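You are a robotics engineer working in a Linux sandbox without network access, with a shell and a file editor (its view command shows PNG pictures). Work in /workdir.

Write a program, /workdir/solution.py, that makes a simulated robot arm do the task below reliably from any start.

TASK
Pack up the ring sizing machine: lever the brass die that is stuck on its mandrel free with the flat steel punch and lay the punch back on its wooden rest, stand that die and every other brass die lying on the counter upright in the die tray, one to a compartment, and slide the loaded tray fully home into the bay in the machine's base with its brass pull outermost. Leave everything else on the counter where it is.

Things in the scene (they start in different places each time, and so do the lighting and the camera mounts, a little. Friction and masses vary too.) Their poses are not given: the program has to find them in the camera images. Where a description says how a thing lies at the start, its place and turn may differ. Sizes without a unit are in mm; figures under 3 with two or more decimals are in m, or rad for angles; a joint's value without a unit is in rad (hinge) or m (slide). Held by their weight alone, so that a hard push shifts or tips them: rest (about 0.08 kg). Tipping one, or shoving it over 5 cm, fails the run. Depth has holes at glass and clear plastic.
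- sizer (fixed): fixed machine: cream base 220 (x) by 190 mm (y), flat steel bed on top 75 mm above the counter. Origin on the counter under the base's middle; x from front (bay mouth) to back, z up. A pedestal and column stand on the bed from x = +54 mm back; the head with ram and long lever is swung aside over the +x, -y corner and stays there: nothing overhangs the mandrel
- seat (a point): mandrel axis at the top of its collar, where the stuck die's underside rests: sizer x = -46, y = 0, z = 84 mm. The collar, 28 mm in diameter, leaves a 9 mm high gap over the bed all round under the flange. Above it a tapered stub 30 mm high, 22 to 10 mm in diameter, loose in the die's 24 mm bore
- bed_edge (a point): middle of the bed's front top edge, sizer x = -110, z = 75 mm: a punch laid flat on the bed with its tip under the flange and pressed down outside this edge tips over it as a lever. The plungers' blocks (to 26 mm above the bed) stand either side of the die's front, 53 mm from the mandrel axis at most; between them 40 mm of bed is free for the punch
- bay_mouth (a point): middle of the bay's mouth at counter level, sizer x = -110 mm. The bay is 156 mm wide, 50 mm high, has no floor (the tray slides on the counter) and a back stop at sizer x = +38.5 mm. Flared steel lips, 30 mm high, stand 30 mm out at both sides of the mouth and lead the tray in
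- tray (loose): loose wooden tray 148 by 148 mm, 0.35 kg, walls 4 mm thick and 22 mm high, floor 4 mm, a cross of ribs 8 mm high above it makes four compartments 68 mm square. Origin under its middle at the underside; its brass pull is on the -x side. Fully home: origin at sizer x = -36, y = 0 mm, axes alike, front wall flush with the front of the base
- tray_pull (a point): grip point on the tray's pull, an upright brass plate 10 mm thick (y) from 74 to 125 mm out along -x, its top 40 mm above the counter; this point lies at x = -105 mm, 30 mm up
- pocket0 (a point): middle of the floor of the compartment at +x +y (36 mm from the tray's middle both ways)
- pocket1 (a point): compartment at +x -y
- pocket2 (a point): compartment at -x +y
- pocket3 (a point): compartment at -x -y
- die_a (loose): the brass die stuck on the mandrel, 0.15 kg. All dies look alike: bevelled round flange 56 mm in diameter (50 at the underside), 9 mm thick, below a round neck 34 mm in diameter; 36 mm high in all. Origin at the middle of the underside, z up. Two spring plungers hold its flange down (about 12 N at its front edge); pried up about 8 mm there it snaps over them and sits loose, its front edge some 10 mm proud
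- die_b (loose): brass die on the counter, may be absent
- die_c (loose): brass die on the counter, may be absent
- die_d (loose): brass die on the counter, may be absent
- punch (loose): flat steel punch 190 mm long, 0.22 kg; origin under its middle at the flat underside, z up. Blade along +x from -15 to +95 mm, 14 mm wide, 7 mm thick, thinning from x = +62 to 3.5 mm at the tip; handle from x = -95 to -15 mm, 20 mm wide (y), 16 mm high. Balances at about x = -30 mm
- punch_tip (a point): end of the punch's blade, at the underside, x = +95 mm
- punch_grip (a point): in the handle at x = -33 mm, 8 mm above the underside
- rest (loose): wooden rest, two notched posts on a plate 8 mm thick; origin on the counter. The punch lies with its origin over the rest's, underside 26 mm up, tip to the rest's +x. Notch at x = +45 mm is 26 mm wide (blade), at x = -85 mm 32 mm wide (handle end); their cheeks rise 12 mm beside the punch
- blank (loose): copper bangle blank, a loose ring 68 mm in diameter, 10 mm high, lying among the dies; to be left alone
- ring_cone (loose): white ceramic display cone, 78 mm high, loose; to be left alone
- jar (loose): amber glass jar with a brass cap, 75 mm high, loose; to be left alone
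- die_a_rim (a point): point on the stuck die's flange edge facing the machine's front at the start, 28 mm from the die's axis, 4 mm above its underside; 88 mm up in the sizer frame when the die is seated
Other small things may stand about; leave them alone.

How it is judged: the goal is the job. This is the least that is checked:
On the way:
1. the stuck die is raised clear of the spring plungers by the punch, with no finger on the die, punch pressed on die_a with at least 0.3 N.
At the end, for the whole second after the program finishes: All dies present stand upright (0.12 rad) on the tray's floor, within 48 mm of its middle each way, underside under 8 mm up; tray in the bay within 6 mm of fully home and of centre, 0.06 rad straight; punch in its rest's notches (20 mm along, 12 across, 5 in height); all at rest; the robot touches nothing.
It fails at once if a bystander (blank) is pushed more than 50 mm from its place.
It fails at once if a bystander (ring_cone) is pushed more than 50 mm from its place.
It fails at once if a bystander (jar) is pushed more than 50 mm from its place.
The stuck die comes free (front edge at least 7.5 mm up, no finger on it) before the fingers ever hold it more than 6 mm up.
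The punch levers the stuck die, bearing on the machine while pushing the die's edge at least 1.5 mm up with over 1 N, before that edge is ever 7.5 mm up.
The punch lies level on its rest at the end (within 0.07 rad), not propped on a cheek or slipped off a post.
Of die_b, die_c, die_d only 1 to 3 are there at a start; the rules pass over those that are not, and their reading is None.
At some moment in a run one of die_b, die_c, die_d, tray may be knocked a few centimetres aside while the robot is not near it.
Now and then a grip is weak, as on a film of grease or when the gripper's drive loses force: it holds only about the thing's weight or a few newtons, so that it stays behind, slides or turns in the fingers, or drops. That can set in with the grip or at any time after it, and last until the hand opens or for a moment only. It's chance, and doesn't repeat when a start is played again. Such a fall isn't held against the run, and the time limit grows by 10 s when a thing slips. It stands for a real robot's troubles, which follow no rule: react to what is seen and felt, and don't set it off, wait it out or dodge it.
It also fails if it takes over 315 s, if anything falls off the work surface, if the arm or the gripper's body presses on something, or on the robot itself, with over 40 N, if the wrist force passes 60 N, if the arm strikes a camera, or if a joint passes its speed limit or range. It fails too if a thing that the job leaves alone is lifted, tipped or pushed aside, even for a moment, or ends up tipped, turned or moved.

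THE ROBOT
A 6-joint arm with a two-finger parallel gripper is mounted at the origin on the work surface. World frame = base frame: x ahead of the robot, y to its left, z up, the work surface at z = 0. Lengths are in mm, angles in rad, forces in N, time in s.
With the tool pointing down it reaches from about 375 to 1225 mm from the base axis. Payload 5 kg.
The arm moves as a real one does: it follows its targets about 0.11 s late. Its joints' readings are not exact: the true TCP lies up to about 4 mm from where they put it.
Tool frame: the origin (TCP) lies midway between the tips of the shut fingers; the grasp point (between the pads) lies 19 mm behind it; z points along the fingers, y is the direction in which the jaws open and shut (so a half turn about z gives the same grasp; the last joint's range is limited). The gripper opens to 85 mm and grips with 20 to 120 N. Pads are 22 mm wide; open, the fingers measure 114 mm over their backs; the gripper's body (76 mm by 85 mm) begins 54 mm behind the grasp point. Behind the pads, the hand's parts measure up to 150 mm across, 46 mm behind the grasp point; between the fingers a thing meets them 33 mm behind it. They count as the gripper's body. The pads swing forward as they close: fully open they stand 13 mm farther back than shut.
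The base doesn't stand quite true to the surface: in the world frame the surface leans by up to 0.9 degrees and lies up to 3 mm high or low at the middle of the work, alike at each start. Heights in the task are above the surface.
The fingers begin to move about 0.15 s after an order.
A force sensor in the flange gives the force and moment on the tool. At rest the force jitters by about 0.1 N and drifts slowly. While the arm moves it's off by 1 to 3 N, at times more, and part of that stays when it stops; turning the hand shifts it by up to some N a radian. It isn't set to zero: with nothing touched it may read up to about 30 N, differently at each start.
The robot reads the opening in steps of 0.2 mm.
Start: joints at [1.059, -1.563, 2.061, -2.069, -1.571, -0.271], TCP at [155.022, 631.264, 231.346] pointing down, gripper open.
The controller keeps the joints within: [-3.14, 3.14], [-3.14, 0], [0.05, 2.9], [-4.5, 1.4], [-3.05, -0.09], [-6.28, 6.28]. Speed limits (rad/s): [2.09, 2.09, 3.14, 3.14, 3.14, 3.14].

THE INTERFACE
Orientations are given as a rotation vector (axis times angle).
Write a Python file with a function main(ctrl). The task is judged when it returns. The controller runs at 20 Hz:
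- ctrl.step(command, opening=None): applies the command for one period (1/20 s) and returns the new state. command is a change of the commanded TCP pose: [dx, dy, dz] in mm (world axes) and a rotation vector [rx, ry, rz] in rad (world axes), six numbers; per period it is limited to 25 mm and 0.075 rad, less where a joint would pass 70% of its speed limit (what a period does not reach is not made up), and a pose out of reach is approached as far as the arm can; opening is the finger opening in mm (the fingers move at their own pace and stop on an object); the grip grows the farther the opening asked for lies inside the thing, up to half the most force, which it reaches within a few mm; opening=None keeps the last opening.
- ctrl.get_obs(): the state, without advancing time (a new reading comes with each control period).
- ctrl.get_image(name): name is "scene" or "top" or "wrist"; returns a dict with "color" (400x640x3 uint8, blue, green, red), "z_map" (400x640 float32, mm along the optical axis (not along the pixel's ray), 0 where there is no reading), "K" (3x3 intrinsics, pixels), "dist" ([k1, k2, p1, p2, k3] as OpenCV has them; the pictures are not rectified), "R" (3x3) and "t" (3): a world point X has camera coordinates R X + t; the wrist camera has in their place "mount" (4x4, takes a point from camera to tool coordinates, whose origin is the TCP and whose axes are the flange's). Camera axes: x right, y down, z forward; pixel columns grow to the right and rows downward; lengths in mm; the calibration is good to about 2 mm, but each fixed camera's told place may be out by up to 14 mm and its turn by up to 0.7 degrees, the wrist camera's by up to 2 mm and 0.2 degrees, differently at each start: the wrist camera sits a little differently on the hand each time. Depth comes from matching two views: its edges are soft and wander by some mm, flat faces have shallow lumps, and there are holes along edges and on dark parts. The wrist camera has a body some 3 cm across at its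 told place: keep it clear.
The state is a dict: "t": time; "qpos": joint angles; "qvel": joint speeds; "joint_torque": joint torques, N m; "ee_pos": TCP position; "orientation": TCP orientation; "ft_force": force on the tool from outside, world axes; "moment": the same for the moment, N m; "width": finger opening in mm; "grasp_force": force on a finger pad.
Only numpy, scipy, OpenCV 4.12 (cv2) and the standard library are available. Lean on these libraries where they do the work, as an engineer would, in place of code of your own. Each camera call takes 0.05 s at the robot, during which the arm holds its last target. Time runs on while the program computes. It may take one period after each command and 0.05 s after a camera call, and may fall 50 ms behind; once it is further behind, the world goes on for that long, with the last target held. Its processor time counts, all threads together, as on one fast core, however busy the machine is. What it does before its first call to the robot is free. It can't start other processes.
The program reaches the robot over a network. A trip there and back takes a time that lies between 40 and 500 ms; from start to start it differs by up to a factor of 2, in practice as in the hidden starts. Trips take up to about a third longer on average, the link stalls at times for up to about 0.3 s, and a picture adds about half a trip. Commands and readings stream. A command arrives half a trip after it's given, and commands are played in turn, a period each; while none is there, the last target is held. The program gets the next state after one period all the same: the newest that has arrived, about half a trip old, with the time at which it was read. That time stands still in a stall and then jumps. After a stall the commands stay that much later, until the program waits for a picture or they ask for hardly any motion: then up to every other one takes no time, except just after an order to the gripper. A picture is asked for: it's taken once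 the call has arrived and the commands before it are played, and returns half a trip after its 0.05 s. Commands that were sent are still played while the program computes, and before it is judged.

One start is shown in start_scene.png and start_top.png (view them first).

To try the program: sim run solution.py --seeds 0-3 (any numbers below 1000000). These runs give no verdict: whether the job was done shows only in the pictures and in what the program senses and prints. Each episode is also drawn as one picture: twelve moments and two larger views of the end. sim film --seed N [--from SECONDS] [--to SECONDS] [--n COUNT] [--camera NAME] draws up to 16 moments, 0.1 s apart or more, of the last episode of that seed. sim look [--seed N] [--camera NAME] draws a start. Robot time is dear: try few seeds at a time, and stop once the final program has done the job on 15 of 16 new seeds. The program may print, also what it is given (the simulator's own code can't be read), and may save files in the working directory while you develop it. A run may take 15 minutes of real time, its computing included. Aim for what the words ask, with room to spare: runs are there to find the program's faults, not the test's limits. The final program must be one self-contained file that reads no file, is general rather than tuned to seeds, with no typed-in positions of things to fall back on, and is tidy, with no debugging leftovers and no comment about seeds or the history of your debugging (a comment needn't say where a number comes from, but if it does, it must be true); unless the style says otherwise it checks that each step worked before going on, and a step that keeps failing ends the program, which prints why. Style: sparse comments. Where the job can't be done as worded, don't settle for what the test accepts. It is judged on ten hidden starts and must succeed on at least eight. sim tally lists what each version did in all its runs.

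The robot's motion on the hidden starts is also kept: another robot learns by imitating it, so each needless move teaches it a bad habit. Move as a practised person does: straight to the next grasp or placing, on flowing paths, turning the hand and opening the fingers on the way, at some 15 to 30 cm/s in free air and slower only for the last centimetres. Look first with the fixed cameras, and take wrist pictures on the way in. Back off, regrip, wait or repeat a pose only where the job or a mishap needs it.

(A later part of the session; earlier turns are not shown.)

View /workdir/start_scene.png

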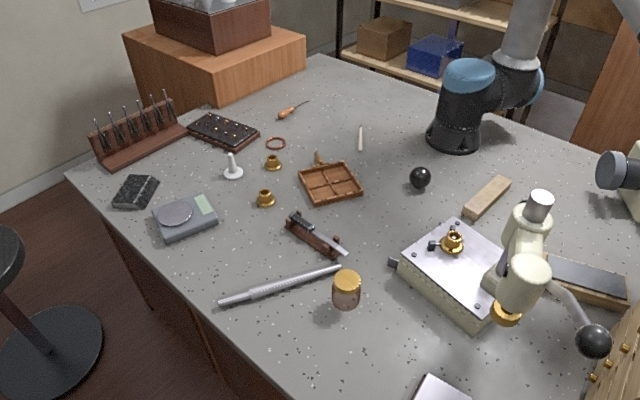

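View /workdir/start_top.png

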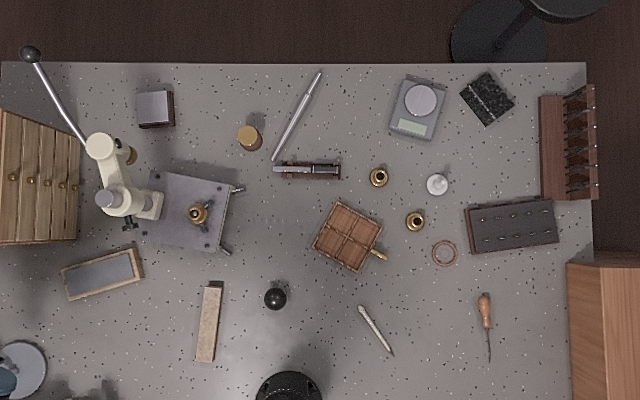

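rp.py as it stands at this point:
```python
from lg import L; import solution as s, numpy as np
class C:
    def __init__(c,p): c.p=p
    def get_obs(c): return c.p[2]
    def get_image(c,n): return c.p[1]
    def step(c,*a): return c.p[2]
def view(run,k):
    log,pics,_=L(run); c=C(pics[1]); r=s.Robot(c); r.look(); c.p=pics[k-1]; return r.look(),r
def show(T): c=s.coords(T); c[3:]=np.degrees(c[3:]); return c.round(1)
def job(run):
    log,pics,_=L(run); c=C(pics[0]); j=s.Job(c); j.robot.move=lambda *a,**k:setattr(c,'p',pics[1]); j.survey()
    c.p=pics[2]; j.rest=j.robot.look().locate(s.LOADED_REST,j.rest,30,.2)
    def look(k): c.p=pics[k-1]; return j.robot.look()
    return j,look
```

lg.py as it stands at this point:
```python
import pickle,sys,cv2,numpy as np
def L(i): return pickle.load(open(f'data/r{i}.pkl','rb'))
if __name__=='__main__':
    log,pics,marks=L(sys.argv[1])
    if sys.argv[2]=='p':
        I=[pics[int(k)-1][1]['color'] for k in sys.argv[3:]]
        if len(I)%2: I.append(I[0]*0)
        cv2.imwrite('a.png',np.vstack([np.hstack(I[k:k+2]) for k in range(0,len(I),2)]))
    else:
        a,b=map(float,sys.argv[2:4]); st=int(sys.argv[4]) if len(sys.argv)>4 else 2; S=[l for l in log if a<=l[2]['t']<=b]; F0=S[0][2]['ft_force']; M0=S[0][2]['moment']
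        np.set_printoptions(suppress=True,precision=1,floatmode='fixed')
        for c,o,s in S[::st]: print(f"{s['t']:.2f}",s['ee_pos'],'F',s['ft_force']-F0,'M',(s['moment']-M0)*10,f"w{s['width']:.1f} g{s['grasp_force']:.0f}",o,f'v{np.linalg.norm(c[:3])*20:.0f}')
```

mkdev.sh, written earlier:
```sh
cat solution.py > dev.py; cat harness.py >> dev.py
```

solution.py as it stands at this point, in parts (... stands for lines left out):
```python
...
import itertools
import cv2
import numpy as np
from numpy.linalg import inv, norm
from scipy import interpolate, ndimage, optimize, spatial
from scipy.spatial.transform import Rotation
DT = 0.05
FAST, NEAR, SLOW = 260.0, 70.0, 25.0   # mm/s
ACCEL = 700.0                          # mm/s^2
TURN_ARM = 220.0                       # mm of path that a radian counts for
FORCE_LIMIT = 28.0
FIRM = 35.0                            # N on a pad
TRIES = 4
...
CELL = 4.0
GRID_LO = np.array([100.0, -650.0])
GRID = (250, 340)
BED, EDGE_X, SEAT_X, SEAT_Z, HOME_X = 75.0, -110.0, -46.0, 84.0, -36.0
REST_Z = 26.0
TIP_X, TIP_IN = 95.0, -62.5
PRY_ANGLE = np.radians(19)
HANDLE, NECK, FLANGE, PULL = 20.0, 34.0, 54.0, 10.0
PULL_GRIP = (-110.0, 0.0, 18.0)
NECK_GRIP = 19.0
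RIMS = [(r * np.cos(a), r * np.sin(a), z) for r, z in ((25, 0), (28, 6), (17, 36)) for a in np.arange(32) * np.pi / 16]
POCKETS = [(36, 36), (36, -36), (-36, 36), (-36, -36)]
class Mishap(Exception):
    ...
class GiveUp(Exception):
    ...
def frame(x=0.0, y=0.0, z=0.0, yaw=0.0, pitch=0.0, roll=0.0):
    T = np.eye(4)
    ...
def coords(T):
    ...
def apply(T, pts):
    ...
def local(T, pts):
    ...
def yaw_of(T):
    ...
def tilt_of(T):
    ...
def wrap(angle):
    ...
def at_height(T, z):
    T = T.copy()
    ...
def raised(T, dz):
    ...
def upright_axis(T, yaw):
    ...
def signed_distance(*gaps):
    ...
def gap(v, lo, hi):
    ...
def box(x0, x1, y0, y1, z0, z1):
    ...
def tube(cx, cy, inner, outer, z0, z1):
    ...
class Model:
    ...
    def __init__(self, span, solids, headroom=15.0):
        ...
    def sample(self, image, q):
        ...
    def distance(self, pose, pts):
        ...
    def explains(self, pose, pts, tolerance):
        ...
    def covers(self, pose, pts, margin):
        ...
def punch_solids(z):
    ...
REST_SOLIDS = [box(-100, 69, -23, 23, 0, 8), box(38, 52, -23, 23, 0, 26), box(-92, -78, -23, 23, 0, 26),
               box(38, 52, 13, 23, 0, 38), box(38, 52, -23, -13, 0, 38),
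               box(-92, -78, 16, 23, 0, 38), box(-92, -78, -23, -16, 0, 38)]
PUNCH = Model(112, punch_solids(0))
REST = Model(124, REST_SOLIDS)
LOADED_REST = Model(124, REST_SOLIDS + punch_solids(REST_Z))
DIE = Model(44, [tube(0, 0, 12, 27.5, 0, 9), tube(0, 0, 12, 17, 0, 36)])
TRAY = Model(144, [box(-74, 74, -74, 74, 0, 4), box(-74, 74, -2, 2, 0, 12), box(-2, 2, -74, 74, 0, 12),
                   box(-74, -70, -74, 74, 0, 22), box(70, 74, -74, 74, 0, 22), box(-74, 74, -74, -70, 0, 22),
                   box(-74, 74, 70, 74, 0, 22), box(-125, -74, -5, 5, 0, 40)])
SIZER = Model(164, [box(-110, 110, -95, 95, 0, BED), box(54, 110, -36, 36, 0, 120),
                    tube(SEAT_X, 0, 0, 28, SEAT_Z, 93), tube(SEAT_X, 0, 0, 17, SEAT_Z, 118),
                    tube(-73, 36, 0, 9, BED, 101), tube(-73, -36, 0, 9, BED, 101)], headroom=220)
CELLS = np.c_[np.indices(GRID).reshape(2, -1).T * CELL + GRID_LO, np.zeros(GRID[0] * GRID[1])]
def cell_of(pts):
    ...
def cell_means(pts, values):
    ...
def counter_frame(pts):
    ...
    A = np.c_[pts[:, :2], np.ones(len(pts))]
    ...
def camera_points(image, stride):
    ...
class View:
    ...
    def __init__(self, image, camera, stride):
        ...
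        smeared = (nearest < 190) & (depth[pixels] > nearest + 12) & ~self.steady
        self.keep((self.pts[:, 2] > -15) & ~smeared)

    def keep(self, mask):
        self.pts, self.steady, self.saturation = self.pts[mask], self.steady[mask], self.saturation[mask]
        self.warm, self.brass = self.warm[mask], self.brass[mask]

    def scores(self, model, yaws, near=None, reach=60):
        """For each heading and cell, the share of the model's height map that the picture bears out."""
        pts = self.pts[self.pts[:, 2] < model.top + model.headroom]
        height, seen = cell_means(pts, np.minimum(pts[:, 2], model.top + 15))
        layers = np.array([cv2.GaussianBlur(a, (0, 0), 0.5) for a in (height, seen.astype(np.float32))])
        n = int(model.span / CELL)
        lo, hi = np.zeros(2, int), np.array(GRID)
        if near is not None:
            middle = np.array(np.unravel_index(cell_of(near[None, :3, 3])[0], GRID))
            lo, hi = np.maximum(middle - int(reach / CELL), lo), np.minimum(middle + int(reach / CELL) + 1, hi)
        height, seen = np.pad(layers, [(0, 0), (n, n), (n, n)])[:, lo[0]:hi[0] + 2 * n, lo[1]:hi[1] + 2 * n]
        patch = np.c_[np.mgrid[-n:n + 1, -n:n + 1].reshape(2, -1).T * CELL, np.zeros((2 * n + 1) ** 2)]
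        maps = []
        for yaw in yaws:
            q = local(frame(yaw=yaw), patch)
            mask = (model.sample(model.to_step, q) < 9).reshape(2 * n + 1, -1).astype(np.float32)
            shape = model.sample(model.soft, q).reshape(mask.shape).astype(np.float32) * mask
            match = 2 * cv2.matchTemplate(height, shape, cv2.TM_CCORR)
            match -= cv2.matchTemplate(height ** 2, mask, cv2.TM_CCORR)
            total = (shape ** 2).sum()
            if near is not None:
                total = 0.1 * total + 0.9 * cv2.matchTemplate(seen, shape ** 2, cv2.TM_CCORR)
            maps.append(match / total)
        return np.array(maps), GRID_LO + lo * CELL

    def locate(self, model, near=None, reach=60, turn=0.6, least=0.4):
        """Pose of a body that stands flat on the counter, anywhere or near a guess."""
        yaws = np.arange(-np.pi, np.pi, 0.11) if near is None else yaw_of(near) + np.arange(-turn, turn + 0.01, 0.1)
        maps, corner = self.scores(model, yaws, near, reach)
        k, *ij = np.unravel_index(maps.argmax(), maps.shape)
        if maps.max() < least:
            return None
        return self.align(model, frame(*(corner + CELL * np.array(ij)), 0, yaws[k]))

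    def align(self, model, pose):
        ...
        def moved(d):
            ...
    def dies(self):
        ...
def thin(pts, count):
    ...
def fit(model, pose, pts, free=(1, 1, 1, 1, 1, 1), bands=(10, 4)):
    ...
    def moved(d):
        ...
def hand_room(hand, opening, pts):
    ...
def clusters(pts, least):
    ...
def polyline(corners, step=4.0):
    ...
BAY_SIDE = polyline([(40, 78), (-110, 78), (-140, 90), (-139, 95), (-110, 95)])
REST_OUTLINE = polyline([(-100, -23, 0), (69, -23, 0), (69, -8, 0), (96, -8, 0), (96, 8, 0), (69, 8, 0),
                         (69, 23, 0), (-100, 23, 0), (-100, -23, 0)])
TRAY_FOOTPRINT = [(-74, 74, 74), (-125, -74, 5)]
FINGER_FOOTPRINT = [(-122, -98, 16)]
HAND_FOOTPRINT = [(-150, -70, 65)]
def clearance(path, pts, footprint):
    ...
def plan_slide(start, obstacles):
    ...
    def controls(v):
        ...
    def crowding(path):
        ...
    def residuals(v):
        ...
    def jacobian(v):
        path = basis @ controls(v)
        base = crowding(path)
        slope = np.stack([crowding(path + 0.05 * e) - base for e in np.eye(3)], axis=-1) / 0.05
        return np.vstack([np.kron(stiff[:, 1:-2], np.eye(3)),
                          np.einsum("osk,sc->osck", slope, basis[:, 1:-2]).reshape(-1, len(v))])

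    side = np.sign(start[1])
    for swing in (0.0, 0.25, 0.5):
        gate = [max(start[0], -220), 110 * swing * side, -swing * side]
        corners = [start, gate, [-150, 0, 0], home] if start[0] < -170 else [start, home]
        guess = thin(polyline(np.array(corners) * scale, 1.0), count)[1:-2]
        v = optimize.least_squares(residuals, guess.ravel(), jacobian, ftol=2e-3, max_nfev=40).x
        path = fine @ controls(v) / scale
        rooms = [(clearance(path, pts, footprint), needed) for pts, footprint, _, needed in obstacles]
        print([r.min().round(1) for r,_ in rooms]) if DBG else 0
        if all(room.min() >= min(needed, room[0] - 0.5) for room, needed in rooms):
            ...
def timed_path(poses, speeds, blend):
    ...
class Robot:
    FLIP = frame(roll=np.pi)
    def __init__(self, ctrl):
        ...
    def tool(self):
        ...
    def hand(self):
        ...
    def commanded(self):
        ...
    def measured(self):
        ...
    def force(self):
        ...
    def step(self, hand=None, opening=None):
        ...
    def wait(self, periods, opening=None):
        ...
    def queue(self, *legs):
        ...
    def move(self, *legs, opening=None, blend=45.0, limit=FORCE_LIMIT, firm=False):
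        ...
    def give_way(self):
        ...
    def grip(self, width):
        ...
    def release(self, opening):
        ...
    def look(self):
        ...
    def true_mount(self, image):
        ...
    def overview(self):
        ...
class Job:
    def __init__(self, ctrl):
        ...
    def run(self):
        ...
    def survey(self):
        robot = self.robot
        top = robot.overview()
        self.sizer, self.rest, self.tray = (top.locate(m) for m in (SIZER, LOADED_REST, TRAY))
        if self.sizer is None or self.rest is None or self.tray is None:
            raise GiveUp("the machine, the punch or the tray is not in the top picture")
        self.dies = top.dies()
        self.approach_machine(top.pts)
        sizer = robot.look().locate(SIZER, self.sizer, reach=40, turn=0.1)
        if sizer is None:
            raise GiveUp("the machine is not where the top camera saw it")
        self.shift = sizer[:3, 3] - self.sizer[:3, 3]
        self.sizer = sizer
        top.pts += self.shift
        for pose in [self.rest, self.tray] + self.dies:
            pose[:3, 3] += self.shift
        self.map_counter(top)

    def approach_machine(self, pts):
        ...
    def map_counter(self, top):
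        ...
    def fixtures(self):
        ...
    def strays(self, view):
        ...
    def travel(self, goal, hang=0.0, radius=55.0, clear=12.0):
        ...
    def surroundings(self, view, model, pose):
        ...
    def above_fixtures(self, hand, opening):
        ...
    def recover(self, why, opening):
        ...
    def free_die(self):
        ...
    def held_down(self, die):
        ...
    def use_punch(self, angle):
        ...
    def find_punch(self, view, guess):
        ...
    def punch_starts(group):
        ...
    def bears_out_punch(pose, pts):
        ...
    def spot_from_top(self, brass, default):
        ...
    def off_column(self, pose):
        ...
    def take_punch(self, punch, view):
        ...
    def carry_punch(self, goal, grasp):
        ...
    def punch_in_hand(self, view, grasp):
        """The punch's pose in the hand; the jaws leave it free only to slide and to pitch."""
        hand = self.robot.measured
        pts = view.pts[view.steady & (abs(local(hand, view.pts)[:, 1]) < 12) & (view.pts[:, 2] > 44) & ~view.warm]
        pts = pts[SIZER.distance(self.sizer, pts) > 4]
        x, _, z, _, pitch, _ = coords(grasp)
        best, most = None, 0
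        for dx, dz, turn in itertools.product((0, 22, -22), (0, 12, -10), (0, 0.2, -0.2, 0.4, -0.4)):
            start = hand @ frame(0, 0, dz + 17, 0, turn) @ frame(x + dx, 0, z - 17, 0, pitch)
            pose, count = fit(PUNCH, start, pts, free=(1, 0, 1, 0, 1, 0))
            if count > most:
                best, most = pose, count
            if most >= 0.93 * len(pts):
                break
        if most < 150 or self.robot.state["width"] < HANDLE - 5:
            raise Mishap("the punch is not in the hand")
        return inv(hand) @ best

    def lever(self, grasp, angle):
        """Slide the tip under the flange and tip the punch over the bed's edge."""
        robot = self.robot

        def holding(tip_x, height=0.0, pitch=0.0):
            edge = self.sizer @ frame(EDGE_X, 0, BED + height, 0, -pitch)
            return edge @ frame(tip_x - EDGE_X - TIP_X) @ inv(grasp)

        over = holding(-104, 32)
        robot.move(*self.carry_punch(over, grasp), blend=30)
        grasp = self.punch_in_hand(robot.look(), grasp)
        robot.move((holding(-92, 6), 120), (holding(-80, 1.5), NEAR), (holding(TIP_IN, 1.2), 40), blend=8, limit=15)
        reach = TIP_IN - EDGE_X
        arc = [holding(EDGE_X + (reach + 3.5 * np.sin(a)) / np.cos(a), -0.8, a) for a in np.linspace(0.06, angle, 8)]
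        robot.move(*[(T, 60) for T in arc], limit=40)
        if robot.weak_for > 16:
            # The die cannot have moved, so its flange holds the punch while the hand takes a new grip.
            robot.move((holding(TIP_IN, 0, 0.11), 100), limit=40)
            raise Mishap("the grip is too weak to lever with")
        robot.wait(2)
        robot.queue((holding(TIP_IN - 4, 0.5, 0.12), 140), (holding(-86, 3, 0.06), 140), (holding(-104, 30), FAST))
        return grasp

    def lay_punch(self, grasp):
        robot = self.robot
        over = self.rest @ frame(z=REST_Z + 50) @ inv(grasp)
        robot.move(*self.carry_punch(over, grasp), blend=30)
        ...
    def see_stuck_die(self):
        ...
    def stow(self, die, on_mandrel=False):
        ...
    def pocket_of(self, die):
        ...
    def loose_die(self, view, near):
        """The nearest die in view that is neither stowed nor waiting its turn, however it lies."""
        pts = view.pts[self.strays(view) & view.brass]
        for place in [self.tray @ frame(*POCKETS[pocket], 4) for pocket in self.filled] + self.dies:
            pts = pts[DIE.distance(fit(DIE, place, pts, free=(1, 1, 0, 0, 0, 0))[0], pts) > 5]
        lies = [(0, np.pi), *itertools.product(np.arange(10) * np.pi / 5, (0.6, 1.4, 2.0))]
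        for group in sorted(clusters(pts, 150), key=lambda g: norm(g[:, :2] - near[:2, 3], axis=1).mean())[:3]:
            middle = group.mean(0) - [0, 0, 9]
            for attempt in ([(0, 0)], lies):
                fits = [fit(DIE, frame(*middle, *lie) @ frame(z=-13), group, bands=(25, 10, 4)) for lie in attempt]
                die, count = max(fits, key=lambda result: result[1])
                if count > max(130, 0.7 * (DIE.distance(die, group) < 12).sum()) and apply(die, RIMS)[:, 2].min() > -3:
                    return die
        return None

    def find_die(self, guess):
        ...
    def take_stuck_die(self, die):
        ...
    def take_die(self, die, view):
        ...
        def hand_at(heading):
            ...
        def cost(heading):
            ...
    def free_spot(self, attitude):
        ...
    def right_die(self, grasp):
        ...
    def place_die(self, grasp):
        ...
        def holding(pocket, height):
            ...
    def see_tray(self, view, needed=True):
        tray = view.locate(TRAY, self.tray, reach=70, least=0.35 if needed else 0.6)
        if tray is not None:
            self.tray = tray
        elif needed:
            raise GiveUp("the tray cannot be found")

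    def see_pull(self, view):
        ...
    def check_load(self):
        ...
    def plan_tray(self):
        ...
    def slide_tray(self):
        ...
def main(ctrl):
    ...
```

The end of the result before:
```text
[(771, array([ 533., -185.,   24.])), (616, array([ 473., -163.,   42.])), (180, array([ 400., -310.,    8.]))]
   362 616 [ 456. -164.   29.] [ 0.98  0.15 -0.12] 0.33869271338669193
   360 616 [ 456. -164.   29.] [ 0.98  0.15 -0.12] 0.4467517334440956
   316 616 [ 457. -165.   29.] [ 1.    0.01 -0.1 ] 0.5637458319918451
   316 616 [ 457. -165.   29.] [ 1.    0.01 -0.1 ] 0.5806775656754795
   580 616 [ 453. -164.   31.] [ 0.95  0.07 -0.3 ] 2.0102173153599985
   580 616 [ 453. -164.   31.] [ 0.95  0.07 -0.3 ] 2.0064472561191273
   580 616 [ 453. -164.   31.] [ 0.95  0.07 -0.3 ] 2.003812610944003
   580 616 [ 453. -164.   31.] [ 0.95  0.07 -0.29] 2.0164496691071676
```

```bash
cd /workdir; python3 - <<'E'
s=open('solution.py').read()
def rep(a,b,n=1):
    global s
    assert s.count(a)>=1,a
    s=s.replace(a,b)
rep('''            middle = group.mean(0) - [0, 0, 9]
            for attempt in ([(0, 0)], lies):
                fits = [fit(DIE, frame(*middle, *lie) @ frame(z=-13), group, bands=(25, 10, 4)) for lie in attempt]
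''','''            top = np.percentile(group[:, 2], 98)
            for attempt in ([(0, 0)], lies):
                starts = [frame(*group[:, :2].mean(0), 0, *lie) @ frame(z=-13) for lie in attempt]
                fits = [fit(DIE, raised(T, top - apply(T, RIMS)[:, 2].max()), group, bands=(25, 10, 4)) for T in starts]
''')
rep("def scores(self, model, yaws, near=None, reach=60):","def scores(self, model, yaws, near=None, reach=60, hidden=0.0):")
rep('''the share of the model's height map that the picture bears out."""''','''the share of the model's height map that the picture bears out.

        hidden is how far the parts out of view are excused, from 0 to 1.
        """''')
rep('''            if near is not None:
                total = 0.1 * total + 0.9 * cv2''','''            if hidden:
                total = (1 - hidden) * total + hidden * cv2''')
rep("turn=0.6, least=0.4):","turn=0.6, least=0.4, hidden=0.9):")
rep("self.scores(model, yaws, near, reach)","self.scores(model, yaws, near, reach, hidden)")
rep("(top.locate(m) for","(top.locate(m, hidden=0) for")
rep("tray = view.locate(TRAY, self.tray, reach=70, least=0.35 if needed else 0.6)","tray = view.locate(TRAY, self.tray, 70, least=0.35 if needed else 0.55, hidden=0.9 if needed else 0.4)")
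rep('''        print([r.min().round(1) for r,_ in rooms]) if DBG else 0
''',''); rep("DBG=0\n","")
open('solution.py','w').write(s)
E
python3 - <<'E'
from rp import *; from numpy.linalg import inv; import time
np.set_printoptions(suppress=True)
for run,k,f,g in ((32,8,[],0),(32,9,[],0),(37,11,[3],0),(37,12,[3],0),(43,11,[3],0),(43,12,[3],0),(43,13,[3],1),(2,9,[3],1),(40,9,[],0)):
    j,look=job(run); v=look(k); j.see_tray(v,False); j.filled=set(f); h=j.robot.measured
    if g: j.dies=[d for d in j.dies if np.linalg.norm(d[:2,3]-h[:2,3])>30]
    t=time.time(); d=j.loose_die(v,h); print(run,k,None if d is None else (d[:3,3].round(1),np.degrees(s.tilt_of(d)).round()),round(time.time()-t,2))
# tray scores at the placing looks
for run in (2,3,5,6,9,10,13,14,44,45):
    j,look=job(run); log,pics,marks=L(run); out=[]
    for k in range(8,len(pics)):
        if 28<pics[k-1][2]['width']<33 and pics[k-1][2]['grasp_force']>30:
            v=look(k); out.append(v.scores(s.TRAY,s.yaw_of(j.tray)+np.arange(-.6,.61,.1),j.tray,70,.9)[0].max().round(2))
    print(run,np.array(out))
E
sh mkdev.sh; sim run dev.py --seeds 31-31 > o.txt; grep -vE "punch|lever|drawn|survey|stuck" o.txt
```

```text
32 8 (array([533.5, -50.3,  31.3]), np.float64(109.0)) 0.62
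32 9 (array([532.9, -50.6,  31.4]), np.float64(109.0)) 0.53
37 11 (array([ 457.6, -180.1,   30.6]), np.float64(108.0)) 0.7
37 12 (array([ 457. , -180.3,   30.8]), np.float64(108.0)) 0.52
43 11 (array([ 452.6, -163.3,   31.2]), np.float64(109.0)) 0.6
43 12 (array([ 453.2, -164.2,   30.5]), np.float64(107.0)) 0.67
43 13 (array([ 381.3, -315.4,    0.4]), np.float64(0.0)) 0.03
2 9 (array([ 578.5, -262.8,    0.3]), np.float64(0.0)) 0.04
40 9 (array([520.7, -55. ,   4.2]), np.float64(0.0)) 0.02
2 [0.67 0.64 0.59 0.58]
3 [0.7  0.55]
5 [0.55 0.57 0.55 0.63]
6 [0.75 0.67 0.66 0.65]
9 [0.67 0.7  0.68 0.61]
10 [0.69 0.64 0.6  0.58]
13 [0.71 0.63 0.57]
14 [0.6  0.6  0.57 0.51]
44 [0.71 0.55 0.51]
45 [0.64 0.68 0.63 0.63]
seed 31: ran (65.47 s, 2.57 s of it while the program computed)
  peaks (forces smoothed over 0.04 s; joint_speed as a share of its limit): {'wrist_N': 13.41, 'joint_speed': 0.45}
  printed:
    21.6-25.8 place_die [] F11 p8
    25.8-27.6 find_die [542.8 -296.4 0.3 0.0 -0.0 0.0] F3 p9
    27.6-29.0 take_die [0.0 -0.0 -19.0 -83.5 -0.0 0.0] F15 p9
    INJECT place_die drop 29.9 [ 525. -276.   80.]
    31 s: the die is not in the hand
    31.7-32.7 find_die [451.9 -163.1 31.2 179.3 71.2 178.4] F2 p11
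    32.7-36.1 take_die [-4.9 0.0 6.9 2.4 77.2 2.3] F13 p11
    36.1-39.2 right_die [524.0 -318.0 0.0 0.0 0.0 0.0] F16 p11
    39.2-41.4 find_die [514.5 -316.1 0.3 -0.0 0.1 0.3] F3 p12
    41.4-43.3 take_die [-0.1 0.1 -19.0 27.7 0.1 0.3] F10 p12
    43.3-46.5 place_die [] F9 p13
    46.5-48.4 find_die [380.7 -314.8 0.3 0.0 -0.3 -0.1] F2 p14
    48.4-49.9 take_die [0.2 0.0 -19.0 27.7 -0.3 -0.1] F30 p14
    49.9-53.5 place_die [] F11 p15
    53.5-56.4 check_load [-330.8 27.9 0.0 -1.2 0.0 0.0] F3 p16
    64.0-64.0 see_pull [-36.4 0.9 0.0 0.5 0.0 0.0]  p17
    56.4-64.0 slide_tray [] F7 p17
    done
    log 46
1 run
```

```bash
cd /workdir; echo "[('lever',0,20,70,'weak',999,0.85),('lever',0,60,85,'weak',12,0.9),('lever',0,70,90,'weak',999,0.8),('lay_punch',0,5,60,'weak',999,0.9)]" > inject.txt; sim run dev.py --seeds 37-44 > o.txt; grep -vE "find_die|take_die|place_die|drawn|survey|slide|check" o.txt
```

```text
seed 37: ran (52.38 s, 1.82 s of it while the program computed)
  peaks (forces smoothed over 0.04 s; joint_speed as a share of its limit): {'wrist_N': 9.25, 'joint_speed': 0.31}
  printed:
    7.0-7.0 find_punch [-0.8 0.0 25.8 -0.6 -0.0 -0.2]  p3
    7.0-8.5 take_punch [33.0 0.0 9.0 0.0 0.0 -0.0] F3 p3
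    10.7-10.7 punch_in_hand [33.0 0.0 8.5 0.0 0.0 -0.0]  p4
    INJECT lever weak 11.8 [530.   5.  67.]
    8.5-13.4 lever [33.0 0.0 8.5 0.0 0.0 -0.0] F6 p4
    16.3-16.3 punch_in_hand [33.0 0.0 8.5 -0.0 0.0 0.0]  p5
    13.4-18.3 lay_punch [] F5 p5
    18.8-18.8 find_punch [0.1 1.2 25.8 -0.7 0.0 -0.2]  p6
    18.8-21.2 see_stuck_die [-45.7 0.4 87.2 0.1 14.4 0.4] F3 p7
    50.9-50.9 see_pull [-36.2 -0.5 0.0 -0.1 0.0 0.0]  p14
    done
    log 49
seed 38: ran (51.23 s, 1.8 s of it while the program computed)
  peaks (forces smoothed over 0.04 s; joint_speed as a share of its limit): {'wrist_N': 9.83, 'joint_speed': 0.32}
  printed:
    6.3-6.3 find_punch [-0.9 0.3 26.0 -0.7 -0.2 -0.1]  p3
    6.3-7.9 take_punch [33.0 -0.0 9.0 0.0 0.0 -0.0] F3 p3
    9.9-9.9 punch_in_hand [33.2 -0.0 8.8 0.0 0.0 0.0]  p4
    7.9-12.6 lever [33.2 -0.0 8.8 0.0 0.0 0.0] F7 p4
    INJECT lay_punch weak 13.9 [540.  34.  95.]
    15.3-15.3 punch_in_hand [33.3 0.0 9.0 0.0 0.0 0.0]  p5
    12.6-17.1 lay_punch [] F6 p5
    17.8-17.8 find_punch [0.2 0.2 26.0 -0.2 -0.2 0.1]  p6
    17.8-19.8 see_stuck_die [-45.4 0.5 87.6 0.1 14.4 0.4] F3 p7
    49.8-49.8 see_pull [-35.7 -1.4 0.0 -0.6 0.0 0.0]  p14
    done
    log 47
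seed 39: ran (61.95 s, 2.05 s of it while the program computed)
  peaks (forces smoothed over 0.04 s; joint_speed as a share of its limit): {'wrist_N': 10.1, 'joint_speed': 0.34}
  printed:
    6.3-6.3 find_punch [-0.6 0.5 25.7 0.4 0.2 -0.4]  p3
    6.3-7.7 take_punch [33.0 0.0 9.0 -0.0 0.0 0.0] F2 p3
    9.7-9.7 punch_in_hand [32.9 0.0 8.6 0.0 -0.1 -0.0]  p4
    INJECT lever weak 11.4 [588. 129.  66.]
    7.7-12.4 lever [32.9 0.0 8.6 0.0 -0.1 -0.0] F7 p4
    15.1-15.1 punch_in_hand [33.0 0.0 8.7 0.0 -0.0 0.0]  p5
    12.4-17.1 lay_punch [] F4 p5
    17.5-17.5 find_punch [-0.2 0.4 25.7 0.5 0.1 0.8]  p6
    17.5-19.6 see_stuck_die [-44.2 0.5 87.2 0.2 14.6 0.6] F3 p7
    60.5-60.5 see_pull [-36.2 0.6 0.0 0.4 0.0 0.0]  p16
    done
    log 50
seed 40: ran (47.51 s, 1.8 s of it while the program computed)
  peaks (forces smoothed over 0.04 s; joint_speed as a share of its limit): {'wrist_N': 11.73, 'joint_speed': 0.31}
  printed:
    7.0-7.0 find_punch [-1.0 0.9 25.8 0.3 0.1 -1.0]  p3
    7.0-8.4 take_punch [33.0 0.0 9.0 0.0 0.0 -0.0] F3 p3
    10.5-10.5 punch_in_hand [33.3 -0.0 4.2 0.0 0.1 0.0]  p4
    INJECT lever weak 12.8 [538. -13.  52.]
    8.4-13.2 lever [33.3 -0.0 4.2 0.0 0.1 0.0] F7 p4
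    15.9-15.9 punch_in_hand [33.3 -0.0 4.4 -0.0 0.1 0.0]  p5
    13.2-17.9 lay_punch [] F5 p5
    18.3-18.3 find_punch [0.1 0.8 25.8 0.0 0.1 -1.9]  p6
    18.3-20.4 see_stuck_die [-43.4 0.1 87.5 0.0 14.4 0.2] F3 p7
    30 s: the grip was lost
    46.1-46.1 see_pull [-34.8 0.1 0.0 -0.1 0.0 0.0]  p13
    done
    log 48
seed 41: ran (43.13 s, 1.59 s of it while the program computed)
  peaks (forces smoothed over 0.04 s; joint_speed as a share of its limit): {'wrist_N': 8.84, 'joint_speed': 0.32}
  printed:
    6.9-6.9 find_punch [-0.9 0.2 26.0 0.3 -0.1 0.6]  p3
    6.9-8.4 take_punch [33.0 0.0 9.0 0.0 0.0 0.0] F12 p3
    10.4-10.4 punch_in_hand [33.6 -0.0 8.7 -0.0 -0.0 0.0]  p4
    INJECT lever weak 12.1 [572. -24.  62.]
    8.4-13.1 lever [33.6 -0.0 8.7 -0.0 -0.0 0.0] F6 p4
    15.7-15.7 punch_in_hand [33.7 0.0 8.7 -0.0 0.0 0.0]  p5
    13.1-17.7 lay_punch [] F6 p5
    18.1-18.1 find_punch [-0.2 -0.2 25.9 -0.1 -0.1 0.2]  p6
    18.1-20.2 see_stuck_die [-45.5 0.3 87.4 -0.1 14.4 -0.2] F3 p7
    41.7-41.7 see_pull [-36.4 -1.7 0.0 -1.2 0.0 0.0]  p12
    done
    log 51
seed 42: ran (41.45 s, 1.62 s of it while the program computed)
  peaks (forces smoothed over 0.04 s; joint_speed as a share of its limit): {'wrist_N': 8.76, 'joint_speed': 0.27}
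  printed:
    6.5-6.5 find_punch [-0.8 0.0 26.0 0.5 -0.1 1.6]  p3
    6.5-7.9 take_punch [33.0 -0.0 9.0 -0.0 0.0 -0.0] F3 p3
    9.8-9.8 punch_in_hand [33.0 0.0 8.8 -0.0 -0.0 -0.0]  p4
    INJECT lever weak 12.1 [587.  58.  49.]
    7.9-12.5 lever [33.0 0.0 8.8 -0.0 -0.0 -0.0] F6 p4
    15.0-15.0 punch_in_hand [33.2 0.0 8.9 -0.0 0.1 -0.0]  p5
    12.5-17.0 lay_punch [] F4 p5
    17.5-17.5 find_punch [0.1 0.7 26.0 -0.3 -0.2 -1.8]  p6
    17.5-19.4 see_stuck_die [-44.4 -0.1 87.5 -0.1 14.3 -0.4] F2 p7
    40.1-40.1 see_pull [-34.8 -1.3 0.0 -1.3 0.0 0.0]  p12
    done
    log 52
seed 43: ran (49.63 s, 1.82 s of it while the program computed)
  peaks (forces smoothed over 0.04 s; joint_speed as a share of its limit): {'wrist_N': 8.97, 'joint_speed': 0.33}
  printed:
    6.7-6.7 find_punch [-1.0 0.7 26.0 -0.1 -0.1 -1.2]  p3
    6.7-8.1 take_punch [33.0 0.0 9.0 -0.0 0.0 0.0] F4 p3
    10.2-10.2 punch_in_hand [32.9 0.0 8.5 -0.0 -0.1 0.0]  p4
    INJECT lever weak 11.5 [507. -30.  68.]
    8.1-12.9 lever [32.9 0.0 8.5 -0.0 -0.1 0.0] F7 p4
    15.6-15.6 punch_in_hand [33.1 0.0 8.5 -0.0 0.0 -0.0]  p5
    12.9-17.6 lay_punch [] F5 p5
    18.1-18.1 find_punch [-0.1 0.3 25.9 -0.9 -0.1 -0.0]  p6
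    18.1-20.1 see_stuck_die [-45.9 0.7 87.1 0.1 14.3 0.4] F3 p7
    36 s: the grip went weak
    37.5-37.5 see_pull [-273.6 -41.9 0.0 21.7 0.0 0.0]  p12
    39 s: the grip went weak
    40.9-40.9 see_pull [-273.0 -40.3 0.0 20.3 0.0 0.0]  p13
    48.2-48.2 see_pull [-35.7 0.3 0.0 0.1 0.0 0.0]  p14
    done
    log 53
seed 44: ran (51.46 s, 1.71 s of it while the program computed)
  peaks (forces smoothed over 0.04 s; joint_speed as a share of its limit): {'wrist_N': 10.81, 'joint_speed': 0.31}
  printed:
    6.5-6.5 find_punch [-0.9 -0.6 26.0 0.3 -0.1 1.2]  p3
    6.5-7.9 take_punch [33.0 -0.0 9.0 -0.0 0.0 -0.0] F15 p3
    10.1-10.1 punch_in_hand [33.3 -0.0 9.0 -0.0 0.0 -0.0]  p4
    INJECT lever weak 11.9 [524. 100.  58.]
    7.9-12.8 lever [33.3 -0.0 9.0 -0.0 0.0 -0.0] F7 p4
    15.6-15.6 punch_in_hand [32.4 -0.0 7.6 0.0 -2.2 -0.0]  p5
    12.8-17.6 lay_punch [] F6 p5
    18.0-18.0 find_punch [-0.5 0.1 26.0 -0.4 -0.1 0.5]  p6
    18.0-20.2 see_stuck_die [-45.1 0.2 87.6 -0.1 14.5 -0.5] F4 p7
    50.1-50.1 see_pull [-36.5 -1.9 0.0 -0.6 0.0 0.0]  p14
    done
    log 54
8 run
```

```bash
cd /workdir; python3 lg.py 53 34.8 36.3 1; python3 lg.py 53 38.6 39.6 1; python3 lg.py 53 11.4 13 4; python3 lg.py 48 8.3 10.5 3; python3 lg.py 45 58.8 60.2 2
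```

```text
34.81 [ 586.3 -198.0   89.1] F [0.0 0.0 0.0] M [0.0 0.0 0.0] w30.9 g0 30 v169
34.86 [ 588.2 -202.3   81.6] F [-0.3 -0.8 -0.1] M [-0.4 -0.3 -0.1] w30.0 g0 30 v171
34.92 [ 590.3 -206.9   72.5] F [-0.4 -0.6  0.1] M [-1.2 -0.5 -0.1] w30.0 g0 30 v164
34.92 [ 590.5 -207.4   71.2] F [-0.5 -0.4 -0.4] M [-1.0 -0.6 -0.1] w30.0 g0 30 v144
35.01 [ 592.6 -211.7   57.8] F [ 0.1 -0.8 -0.8] M [-0.8 -0.5 -0.0] w30.0 g0 30 v112
35.07 [ 593.2 -213.1   48.2] F [ 0.7 -0.6 -1.2] M [-0.7 -0.3  0.1] w30.0 g0 30 v85
35.12 [ 593.5 -213.5   40.3] F [-0.5 -0.2 -1.8] M [-0.4 -0.3 -0.1] w30.0 g0 30 v57
35.17 [ 593.5 -213.6   33.3] F [-0.8 -0.2 -1.4] M [-0.3 -0.2 -0.1] w30.0 g0 30 v34
35.21 [ 593.5 -213.6   28.5] F [ 0.1 -0.1 -1.5] M [-0.2 -0.2 -0.0] w30.0 g0 30 v12
35.27 [ 593.5 -213.5   23.3] F [ 0.6  0.8 -1.8] M [-0.2 -0.1  0.0] w30.0 g0 30 v2
35.32 [ 593.5 -213.4   20.2] F [ 0.7  0.4 -1.9] M [-0.2 -0.0  0.1] w30.0 g0 0.0 v0
35.36 [ 593.5 -213.4   18.6] F [ 0.7  0.5 -1.3] M [-0.3 -0.1  0.1] w30.0 g0 0.0 v0
35.41 [ 593.5 -213.4   17.5] F [ 0.3  0.0 -1.5] M [-0.2 -0.2 -0.1] w30.0 g0 0.0 v0
35.46 [ 593.6 -213.4   17.1] F [-0.3  0.3 -1.2] M [-0.2 -0.2 -0.1] w30.0 g0 0.0 v0
35.51 [ 593.6 -213.5   17.0] F [-0.2  0.1 -1.3] M [-0.3 -0.3 -0.1] w30.0 g0 0.0 v0
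35.57 [ 593.7 -213.5   16.9] F [-0.2  0.1 -1.3] M [-0.2 -0.2 -0.2] w24.0 g0 0.0 v0
35.62 [ 593.7 -213.5   16.9] F [-0.3  0.1 -1.2] M [-0.2 -0.3 -0.1] w16.7 g0 0.0 v0
35.67 [ 593.7 -213.5   16.9] F [0.3 0.3 7.4] M [-1.5 -1.9  0.1] w9.3 g23 0.0 v0
35.70 [ 593.8 -213.6   17.1] F [-2.4  1.7  4.9] M [5.1 6.6 0.6] w8.7 g62 0.0 v0
35.76 [ 593.8 -213.6   17.1] F [-1.5  1.0  3.3] M [2.8 4.2 0.3] w8.7 g61 0.0 v0
35.82 [ 593.8 -213.6   17.1] F [-1.4  0.9  3.3] M [2.7 3.9 0.3] w8.7 g61 None v4
35.87 [ 593.8 -213.6   17.1] F [-1.4  0.9  3.3] M [2.7 3.8 0.2] w8.7 g61 None v17
35.92 [ 593.8 -213.5   17.0] F [ 0.2 -0.4  0.5] M [-0.3 -2.3  0.1] w9.5 g24 None v38
35.96 [ 593.7 -213.5   17.0] F [ 0.8 -0.6 -1.5] M [-1.6 -2.3  0.1] w9.8 g10 None v63
36.02 [ 593.3 -213.4   17.0] F [ 1.2 -1.0 -1.3] M [-1.5 -2.6  0.2] w9.8 g7 30 v0
36.05 [ 592.8 -213.2   17.1] F [ 1.4 -0.5 -1.3] M [-1.5 -2.9  0.1] w9.8 g7 30 v0
36.11 [ 591.0 -212.5   17.3] F [ 1.5 -1.7 -0.5] M [-1.0 -2.4 -0.1] w9.8 g7 30 v0
36.15 [ 589.6 -211.9   17.3] F [ 1.1 -0.3 -1.0] M [-0.6 -2.2 -0.4] w9.8 g7 30 v0
36.15 [ 589.6 -211.9   17.3] F [ 1.1 -0.3 -1.0] M [-0.6 -2.2 -0.4] w9.8 g7 30 v0
36.27 [ 588.3 -211.3   17.4] F [ 0.3 -0.0 -1.0] M [-0.1  0.1  0.0] w15.8 g0 30 v0
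38.62 [ 589.5 -214.4   20.4] F [0.0 0.0 0.0] M [0.0 0.0 0.0] w30.0 g0 0.0 v0
38.65 [ 589.6 -214.4   19.0] F [ 0.5 -0.2  0.2] M [-0.2  0.2  0.2] w30.0 g0 0.0 v0
38.70 [ 589.6 -214.4   17.8] F [ 0.2 -0.7  0.5] M [0.0 0.0 0.0] w30.0 g0 0.0 v0
38.77 [ 589.7 -214.4   17.2] F [-0.2 -0.6  0.6] M [-0.0  0.1 -0.0] w30.0 g0 0.0 v0
38.82 [ 589.7 -214.5   17.1] F [-0.1 -0.4  0.7] M [-0.0  0.0 -0.0] w30.0 g0 0.0 v0
38.87 [ 589.7 -214.5   17.1] F [-0.1 -0.4  0.7] M [-0.0  0.0 -0.1] w24.0 g0 0.0 v0
38.92 [ 589.8 -214.5   17.1] F [ 0.0 -0.5  0.9] M [-0.1 -0.0 -0.0] w16.7 g0 0.0 v0
38.97 [ 589.8 -214.5   17.1] F [-1.9  0.1 10.9] M [-0.7  4.7 -0.3] w9.3 g23 0.0 v0
39.02 [ 589.9 -214.6   17.3] F [-1.9  1.0  6.2] M [3.9 5.2 0.2] w8.7 g62 0.0 v0
39.07 [ 589.9 -214.6   17.3] F [-1.3  0.9  5.1] M [2.9 3.6 0.0] w8.7 g61 0.0 v0
39.12 [ 589.9 -214.6   17.3] F [-1.2  0.9  5.0] M [2.8 3.6 0.0] w8.7 g61 None v4
39.17 [ 589.9 -214.6   17.3] F [-1.1  0.9  5.2] M [ 2.8  3.6 -0.0] w8.7 g61 None v17
39.21 [ 589.9 -214.6   17.3] F [ 0.3 -0.2 -0.4] M [-1.1 -0.8 -0.0] w9.3 g28 None v38
39.21 [ 589.9 -214.6   17.3] F [ 0.3 -0.2 -0.4] M [-1.1 -0.8 -0.0] w9.3 g28 None v64
39.21 [ 589.9 -214.6   17.3] F [ 0.3 -0.2 -0.4] M [-1.1 -0.8 -0.0] w9.3 g28 30 v0
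39.37 [ 588.7 -214.1   17.3] F [ 1.0 -0.5  0.6] M [-1.5 -2.5 -0.1] w9.8 g8 30 v0
39.42 [ 587.9 -213.7   17.4] F [ 1.2 -0.5  0.3] M [-0.9 -2.4 -0.1] w9.8 g8 30 v0
39.46 [ 587.4 -213.5   17.4] F [ 2.4 -0.9 -0.0] M [-1.3 -3.4 -0.0] w9.8 g8 30 v0
39.51 [ 586.3 -213.0   17.5] F [ 1.6 -0.3  0.8] M [-1.1 -2.8 -0.2] w9.8 g8 30 v0
39.57 [ 585.0 -212.4   17.6] F [ 1.3 -0.4  0.6] M [-0.8 -2.5 -0.4] w9.8 g8 30 v0
11.41 [506.8 -30.2  68.3] F [0.0 0.0 0.0] M [0.0 0.0 0.0] w18.9 g59 None v20
11.62 [506.9 -29.4  66.7] F [-0.2  0.2  0.0] M [-0.3 -0.1 -0.0] w18.9 g59 19.77 v25
11.82 [506.9 -28.6  61.9] F [-0.4  0.2  1.1] M [-1.9 -0.1  0.2] w19.8 g13 19.77 v21
12.02 [507.0 -27.5  57.9] F [-0.3  0.3  0.5] M [-2.8 -0.1  0.2] w19.8 g11 19.77 v21
12.22 [507.2 -26.0  53.9] F [-1.4 -2.2  4.7] M [-10.0   1.6   1.1] w19.8 g11 None v21
12.43 [507.2 -24.2  50.2] F [-0.4 -0.9  4.0] M [-9.4 -0.1  0.2] w18.9 g61 None v21
12.62 [507.3 -22.3  46.8] F [-1.2 -4.9  3.6] M [-16.7   1.8   2.1] w18.9 g61 None v20
12.82 [507.3 -19.7  43.4] F [-0.7 -2.3  2.5] M [-10.8  -0.4   0.6] w18.9 g61 None v0
8.34 [ 633.2 -195.8   13.8] F [0.0 0.0 0.0] M [0.0 0.0 0.0] w18.9 g59 10.0 v0
8.48 [ 633.2 -195.8   13.8] F [ 0.2 -0.2  0.4] M [-0.2 -0.8  0.0] w18.9 g59 None v23
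8.62 [ 633.1 -195.7   13.8] F [-0.3 -0.5 -3.3] M [-1.2 -1.0 -0.0] w19.5 g25 None v122
8.77 [ 632.7 -195.6   17.2] F [ 0.5  0.0 -4.7] M [-0.8 -0.7  0.1] w19.8 g16 None v199
8.93 [ 632.5 -195.8   36.1] F [ 0.3  0.1 -5.8] M [-0.6 -0.1  0.2] w18.6 g65 None v149
9.09 [ 632.7 -196.1   64.9] F [ 0.7 -1.7 -4.9] M [-1.0 -0.7  0.1] w18.6 g65 None v139
9.23 [ 629.9 -192.9   86.0] F [-0.1 -2.3 -4.2] M [-2.1 -1.3 -0.0] w18.6 g65 None v164
9.39 [ 619.5 -179.4   98.1] F [ 0.4 -0.7 -4.3] M [-1.7 -1.0  0.2] w18.6 g65 None v243
9.53 [ 604.8 -160.2   99.3] F [ 0.6 -1.2 -5.3] M [-1.9 -1.2 -0.0] w18.6 g65 None v252
9.69 [ 582.3 -130.7   98.4] F [ 0.7 -0.8 -3.8] M [-0.8 -0.4  0.1] w18.6 g65 None v221
9.82 [ 563.3 -105.9   97.5] F [ 1.2 -1.1 -4.1] M [-0.8 -0.1  0.1] w18.6 g66 None v122
9.99 [540.4 -76.1  96.4] F [-0.6 -0.1 -4.9] M [0.6 0.6 0.1] w18.6 g66 None v25
10.14 [529.7 -62.1  96.0] F [ 0.8 -0.4 -5.1] M [0.5 0.5 0.2] w18.6 g66 None v0
58.81 [ 408.4 -213.8   31.3] F [0.0 0.0 0.0] M [0.0 0.0 0.0] w30.0 g0 30 v35
58.91 [ 408.2 -213.7   20.7] F [-0.3 -0.5  1.0] M [ 0.1 -0.0 -0.1] w30.0 g0 30 v3
59.02 [ 408.2 -213.6   15.1] F [0.3 0.1 0.8] M [ 0.1 -0.1 -0.0] w30.0 g0 0.0 v0
59.11 [ 408.3 -213.6   13.7] F [ 0.3 -0.1  1.7] M [ 0.3 -0.0 -0.0] w30.0 g0 0.0 v0
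59.21 [ 408.3 -213.7   13.5] F [ 0.7 -0.3  2.2] M [ 0.1 -0.2 -0.0] w25.3 g0 0.0 v0
59.32 [ 408.4 -213.7   13.5] F [-4.1  3.5 16.6] M [ 8.3 10.3 -1.2] w9.3 g25 0.0 v0
59.42 [ 408.5 -213.8   13.7] F [0.4 0.4 6.2] M [ 2.6 -0.3 -0.4] w8.7 g61 0.0 v0
59.51 [ 408.5 -213.8   13.7] F [0.5 0.6 5.8] M [ 2.3 -0.8 -0.3] w8.7 g61 None v23
59.62 [ 408.5 -213.7   13.6] F [-1.1 -1.9  2.3] M [-4.0  2.7 -0.5] w9.5 g17 None v86
59.69 [ 409.2 -213.2   13.6] F [-1.5 -1.3  1.8] M [-2.6  4.9 -0.1] w9.8 g16 30 v0
59.82 [ 413.6 -210.3   13.9] F [-2.7  0.1  2.2] M [-0.4  5.9  1.8] w9.8 g15 30 v0
59.91 [ 415.0 -209.4   14.0] F [-0.4 -0.9  1.7] M [ 0.0 -0.0 -0.0] w13.3 g0 30 v0
60.02 [ 415.3 -209.3   14.1] F [ 0.0 -1.0  1.8] M [-0.1  0.2 -0.1] w28.9 g0 None v6
60.03 [ 415.3 -209.3   14.1] F [-0.0 -0.9  1.8] M [-0.0  0.1 -0.1] w29.7 g0 None v53
```

```bash
cd /workdir; python3 - <<'E'
s=open('solution.py').read()
def between(a,b,new):
    global s
    i=s.index(a); j=s.index(b,i); s=s[:i]+new+s[j:]
between("        if robot.weak_for > 16:","        robot.queue((holding(TIP_IN - 4",'''        robot.wait(2)
        if robot.weak_for > 3:
            punch = robot.commanded @ self.punch_in_hand(robot.look(), grasp)
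            if tilt_of(punch) < angle - 0.07:
                # The die is still down, so its flange holds the punch while the hand takes a new grip.
                robot.move((holding(TIP_IN, 0, 0.11), 100), limit=40)
                raise Mishap("the grip is too weak to lever with")
''')
s=s.replace("(view.pts[:, 2] > 44) & ~view.warm]\n        pts = pts[SIZER.distance(self.sizer, pts) > 4]","(view.pts[:, 2] > 44) & ~view.warm]\n        pts = pts[SIZER.distance(self.sizer, pts) > 3]")
open('solution.py','w').write(s)
E
sh mkdev.sh; echo "[('lever',0,62,70,'weak',999,1.03),('lever',0,62,70,'weak',999,1.06),('lever',0,62,70,'weak',999,0.95),('lever',0,68,76,'weak',14,1.06)]" > inject.txt; sim run dev.py --seeds 45-50 > o.txt; grep -vE "find_die|take_die|place_die|drawn|survey|slide|check" o.txt
```

```text
seed 45: ran (49.83 s, 1.87 s of it while the program computed)
  peaks (forces smoothed over 0.04 s; joint_speed as a share of its limit): {'wrist_N': 9.51, 'joint_speed': 0.29}
  printed:
    6.2-6.2 find_punch [-0.9 0.3 26.0 0.4 -0.2 -0.6]  p3
    6.2-7.6 take_punch [33.0 0.0 9.0 0.0 0.0 -0.0] F3 p3
    9.6-9.6 punch_in_hand [33.5 0.0 8.5 -0.0 0.0 0.0]  p4
    INJECT lever weak 10.9 [524.  90.  69.]
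    12.7-12.7 punch_in_hand [33.6 0.0 8.7 0.0 0.0 -0.0]  p5
    7.6-12.7 lever [33.5 0.0 8.5 -0.0 0.0 0.0] F6 p5
    15.2-15.2 punch_in_hand [33.3 -0.0 8.7 0.0 0.0 0.0]  p6
    12.7-17.1 lay_punch [] F4 p6
    17.7-17.7 find_punch [0.2 -0.4 25.9 -0.2 -0.1 -0.1]  p7
    17.7-19.5 see_stuck_die [-43.7 0.1 87.3 -0.1 14.4 -0.3] F3 p8
    48.4-48.4 see_pull [-35.9 0.6 0.0 0.2 0.0 0.0]  p15
    done
    log 57
seed 46: ran (44.66 s, 1.63 s of it while the program computed)
  peaks (forces smoothed over 0.04 s; joint_speed as a share of its limit): {'wrist_N': 8.86, 'joint_speed': 0.27}
  printed:
    7.2-7.2 find_punch [-0.5 -0.4 25.9 0.4 -0.1 0.4]  p3
    7.2-8.6 take_punch [33.0 -0.0 9.0 0.0 0.0 -0.0] F3 p3
    11.1-11.1 punch_in_hand [32.7 0.0 8.4 0.0 0.1 -0.0]  p4
    INJECT lever weak 12.1 [590. 109.  71.]
    14.2-14.2 punch_in_hand [32.6 0.0 8.5 0.0 0.3 0.0]  p5
    8.6-14.2 lever [32.7 0.0 8.4 0.0 0.1 -0.0] F7 p5
    17.4-17.4 punch_in_hand [32.6 -0.0 8.6 0.0 0.2 0.0]  p6
    14.2-19.4 lay_punch [] F4 p6
    19.8-19.8 find_punch [1.1 0.0 25.9 -0.5 -0.1 0.4]  p7
    19.8-22.5 see_stuck_die [-42.9 -0.1 87.0 -0.0 14.2 -0.1] F3 p8
    43.3-43.3 see_pull [-35.4 0.9 0.0 0.3 0.0 0.0]  p13
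    done
    log 56
seed 47: ran (57.01 s, 2.02 s of it while the program computed)
  peaks (forces smoothed over 0.04 s; joint_speed as a share of its limit): {'wrist_N': 10.28, 'joint_speed': 0.33}
  printed:
    6.5-6.5 find_punch [-0.7 0.2 26.0 -0.1 -0.1 0.3]  p3
    6.5-8.0 take_punch [33.0 0.0 9.0 0.0 0.0 -0.0] F3 p3
    10.2-10.2 punch_in_hand [33.2 -0.0 9.0 0.0 0.1 -0.0]  p4
    INJECT lever weak 11.5 [466. -41.  65.]
    13.2-13.2 punch_in_hand [33.1 0.0 9.2 0.0 -0.1 -0.0]  p5
    8.0-13.2 lever [33.2 -0.0 9.0 0.0 0.1 -0.0] F7 p5
    16.1-16.1 punch_in_hand [33.3 0.0 9.1 -0.0 -0.0 -0.0]  p6
    13.2-18.1 lay_punch [] F4 p6
    18.5-18.5 find_punch [-0.4 -0.2 26.1 0.2 -0.2 0.7]  p7
    18.5-20.3 see_stuck_die [-44.7 0.0 87.4 -0.0 14.3 -0.1] F3 p8
    55.6-55.6 see_pull [-36.0 -0.4 0.0 -0.2 0.0 0.0]  p17
    done
    log 58
seed 48: ran (44.61 s, 1.7 s of it while the program computed)
  peaks (forces smoothed over 0.04 s; joint_speed as a share of its limit): {'wrist_N': 8.65, 'joint_speed': 0.31}
  printed:
    7.1-7.1 find_punch [-1.3 -0.3 26.0 0.0 -0.1 -0.1]  p3
    7.1-8.5 take_punch [33.0 0.0 9.0 -0.0 0.0 -0.0] F9 p3
    10.7-10.7 punch_in_hand [33.7 0.0 8.6 -0.0 0.1 0.0]  p4
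    INJECT lever weak 11.9 [550.  -8.  68.]
    13.8-13.8 punch_in_hand [33.6 -0.0 8.7 -0.0 0.3 -0.0]  p5
    8.5-13.8 lever [33.7 0.0 8.6 -0.0 0.1 0.0] F6 p5
    16.5-16.5 punch_in_hand [33.6 0.0 8.6 0.0 0.4 -0.0]  p6
    13.8-18.5 lay_punch [] F4 p6
    18.9-18.9 find_punch [-0.1 0.7 25.9 0.5 -0.1 0.1]  p7
    18.9-21.0 see_stuck_die [-43.3 0.3 87.1 -0.1 14.4 -0.5] F2 p8
    43.2-43.2 see_pull [-35.8 0.9 0.0 0.2 0.0 0.0]  p13
    done
    log 55
seed 49: ran (49.88 s, 1.83 s of it while the program computed)
  peaks (forces smoothed over 0.04 s; joint_speed as a share of its limit): {'wrist_N': 7.54, 'joint_speed': 0.32}
  printed:
    6.6-6.6 find_punch [-0.8 -0.1 26.0 -0.3 -0.2 -0.0]  p3
    6.6-8.0 take_punch [33.0 0.0 9.0 -0.0 0.0 -0.0] F3 p3
    10.3-10.3 punch_in_hand [33.3 0.0 8.9 0.0 0.1 -0.0]  p4
    INJECT lever weak 11.5 [464.  13.  67.]
    13.4-13.4 punch_in_hand [33.5 0.0 9.4 0.0 -0.6 -0.0]  p5
    8.0-13.4 lever [33.3 0.0 8.9 0.0 0.1 -0.0] F7 p5
    16.3-16.3 punch_in_hand [33.1 0.0 9.2 0.0 -0.3 0.0]  p6
    13.4-18.3 lay_punch [] F5 p6
    18.6-18.6 find_punch [-0.1 0.1 26.0 0.4 -0.1 0.9]  p7
    18.6-20.9 see_stuck_die [-46.4 0.4 87.4 0.1 14.4 0.3] F2 p8
    48.5-48.5 see_pull [-36.3 -1.1 0.0 -0.9 0.0 0.0]  p15
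    done
    log 59
seed 50: ran (54.5 s, 1.91 s of it while the program computed)
  peaks (forces smoothed over 0.04 s; joint_speed as a share of its limit): {'wrist_N': 8.84, 'joint_speed': 0.3}
  printed:
    6.6-6.6 find_punch [-0.7 -0.0 26.0 0.5 -0.1 0.8]  p3
    6.6-8.1 take_punch [33.0 -0.0 9.0 0.0 0.0 0.0] F3 p3
    10.1-10.1 punch_in_hand [33.4 0.0 8.8 0.0 -0.0 0.0]  p4
    INJECT lever weak 11.7 [575.  45.  62.]
    13.1-13.1 punch_in_hand [32.9 0.0 9.0 -0.0 -0.3 0.0]  p5
    8.1-13.1 lever [33.4 0.0 8.8 0.0 -0.0 0.0] F6 p5
    15.7-15.7 punch_in_hand [33.3 0.0 8.9 -0.0 -0.2 0.0]  p6
    13.1-17.7 lay_punch [] F5 p6
    18.1-18.1 find_punch [-0.1 0.3 26.0 -1.1 -0.1 -1.5]  p7
    18.1-20.3 see_stuck_die [-44.2 -0.1 87.5 -0.0 14.6 -0.2] F3 p8
    37 s: the grip was lost
    53.1-53.1 see_pull [-36.6 0.1 0.0 -0.1 0.0 0.0]  p16
    done
    log 60
6 run
```

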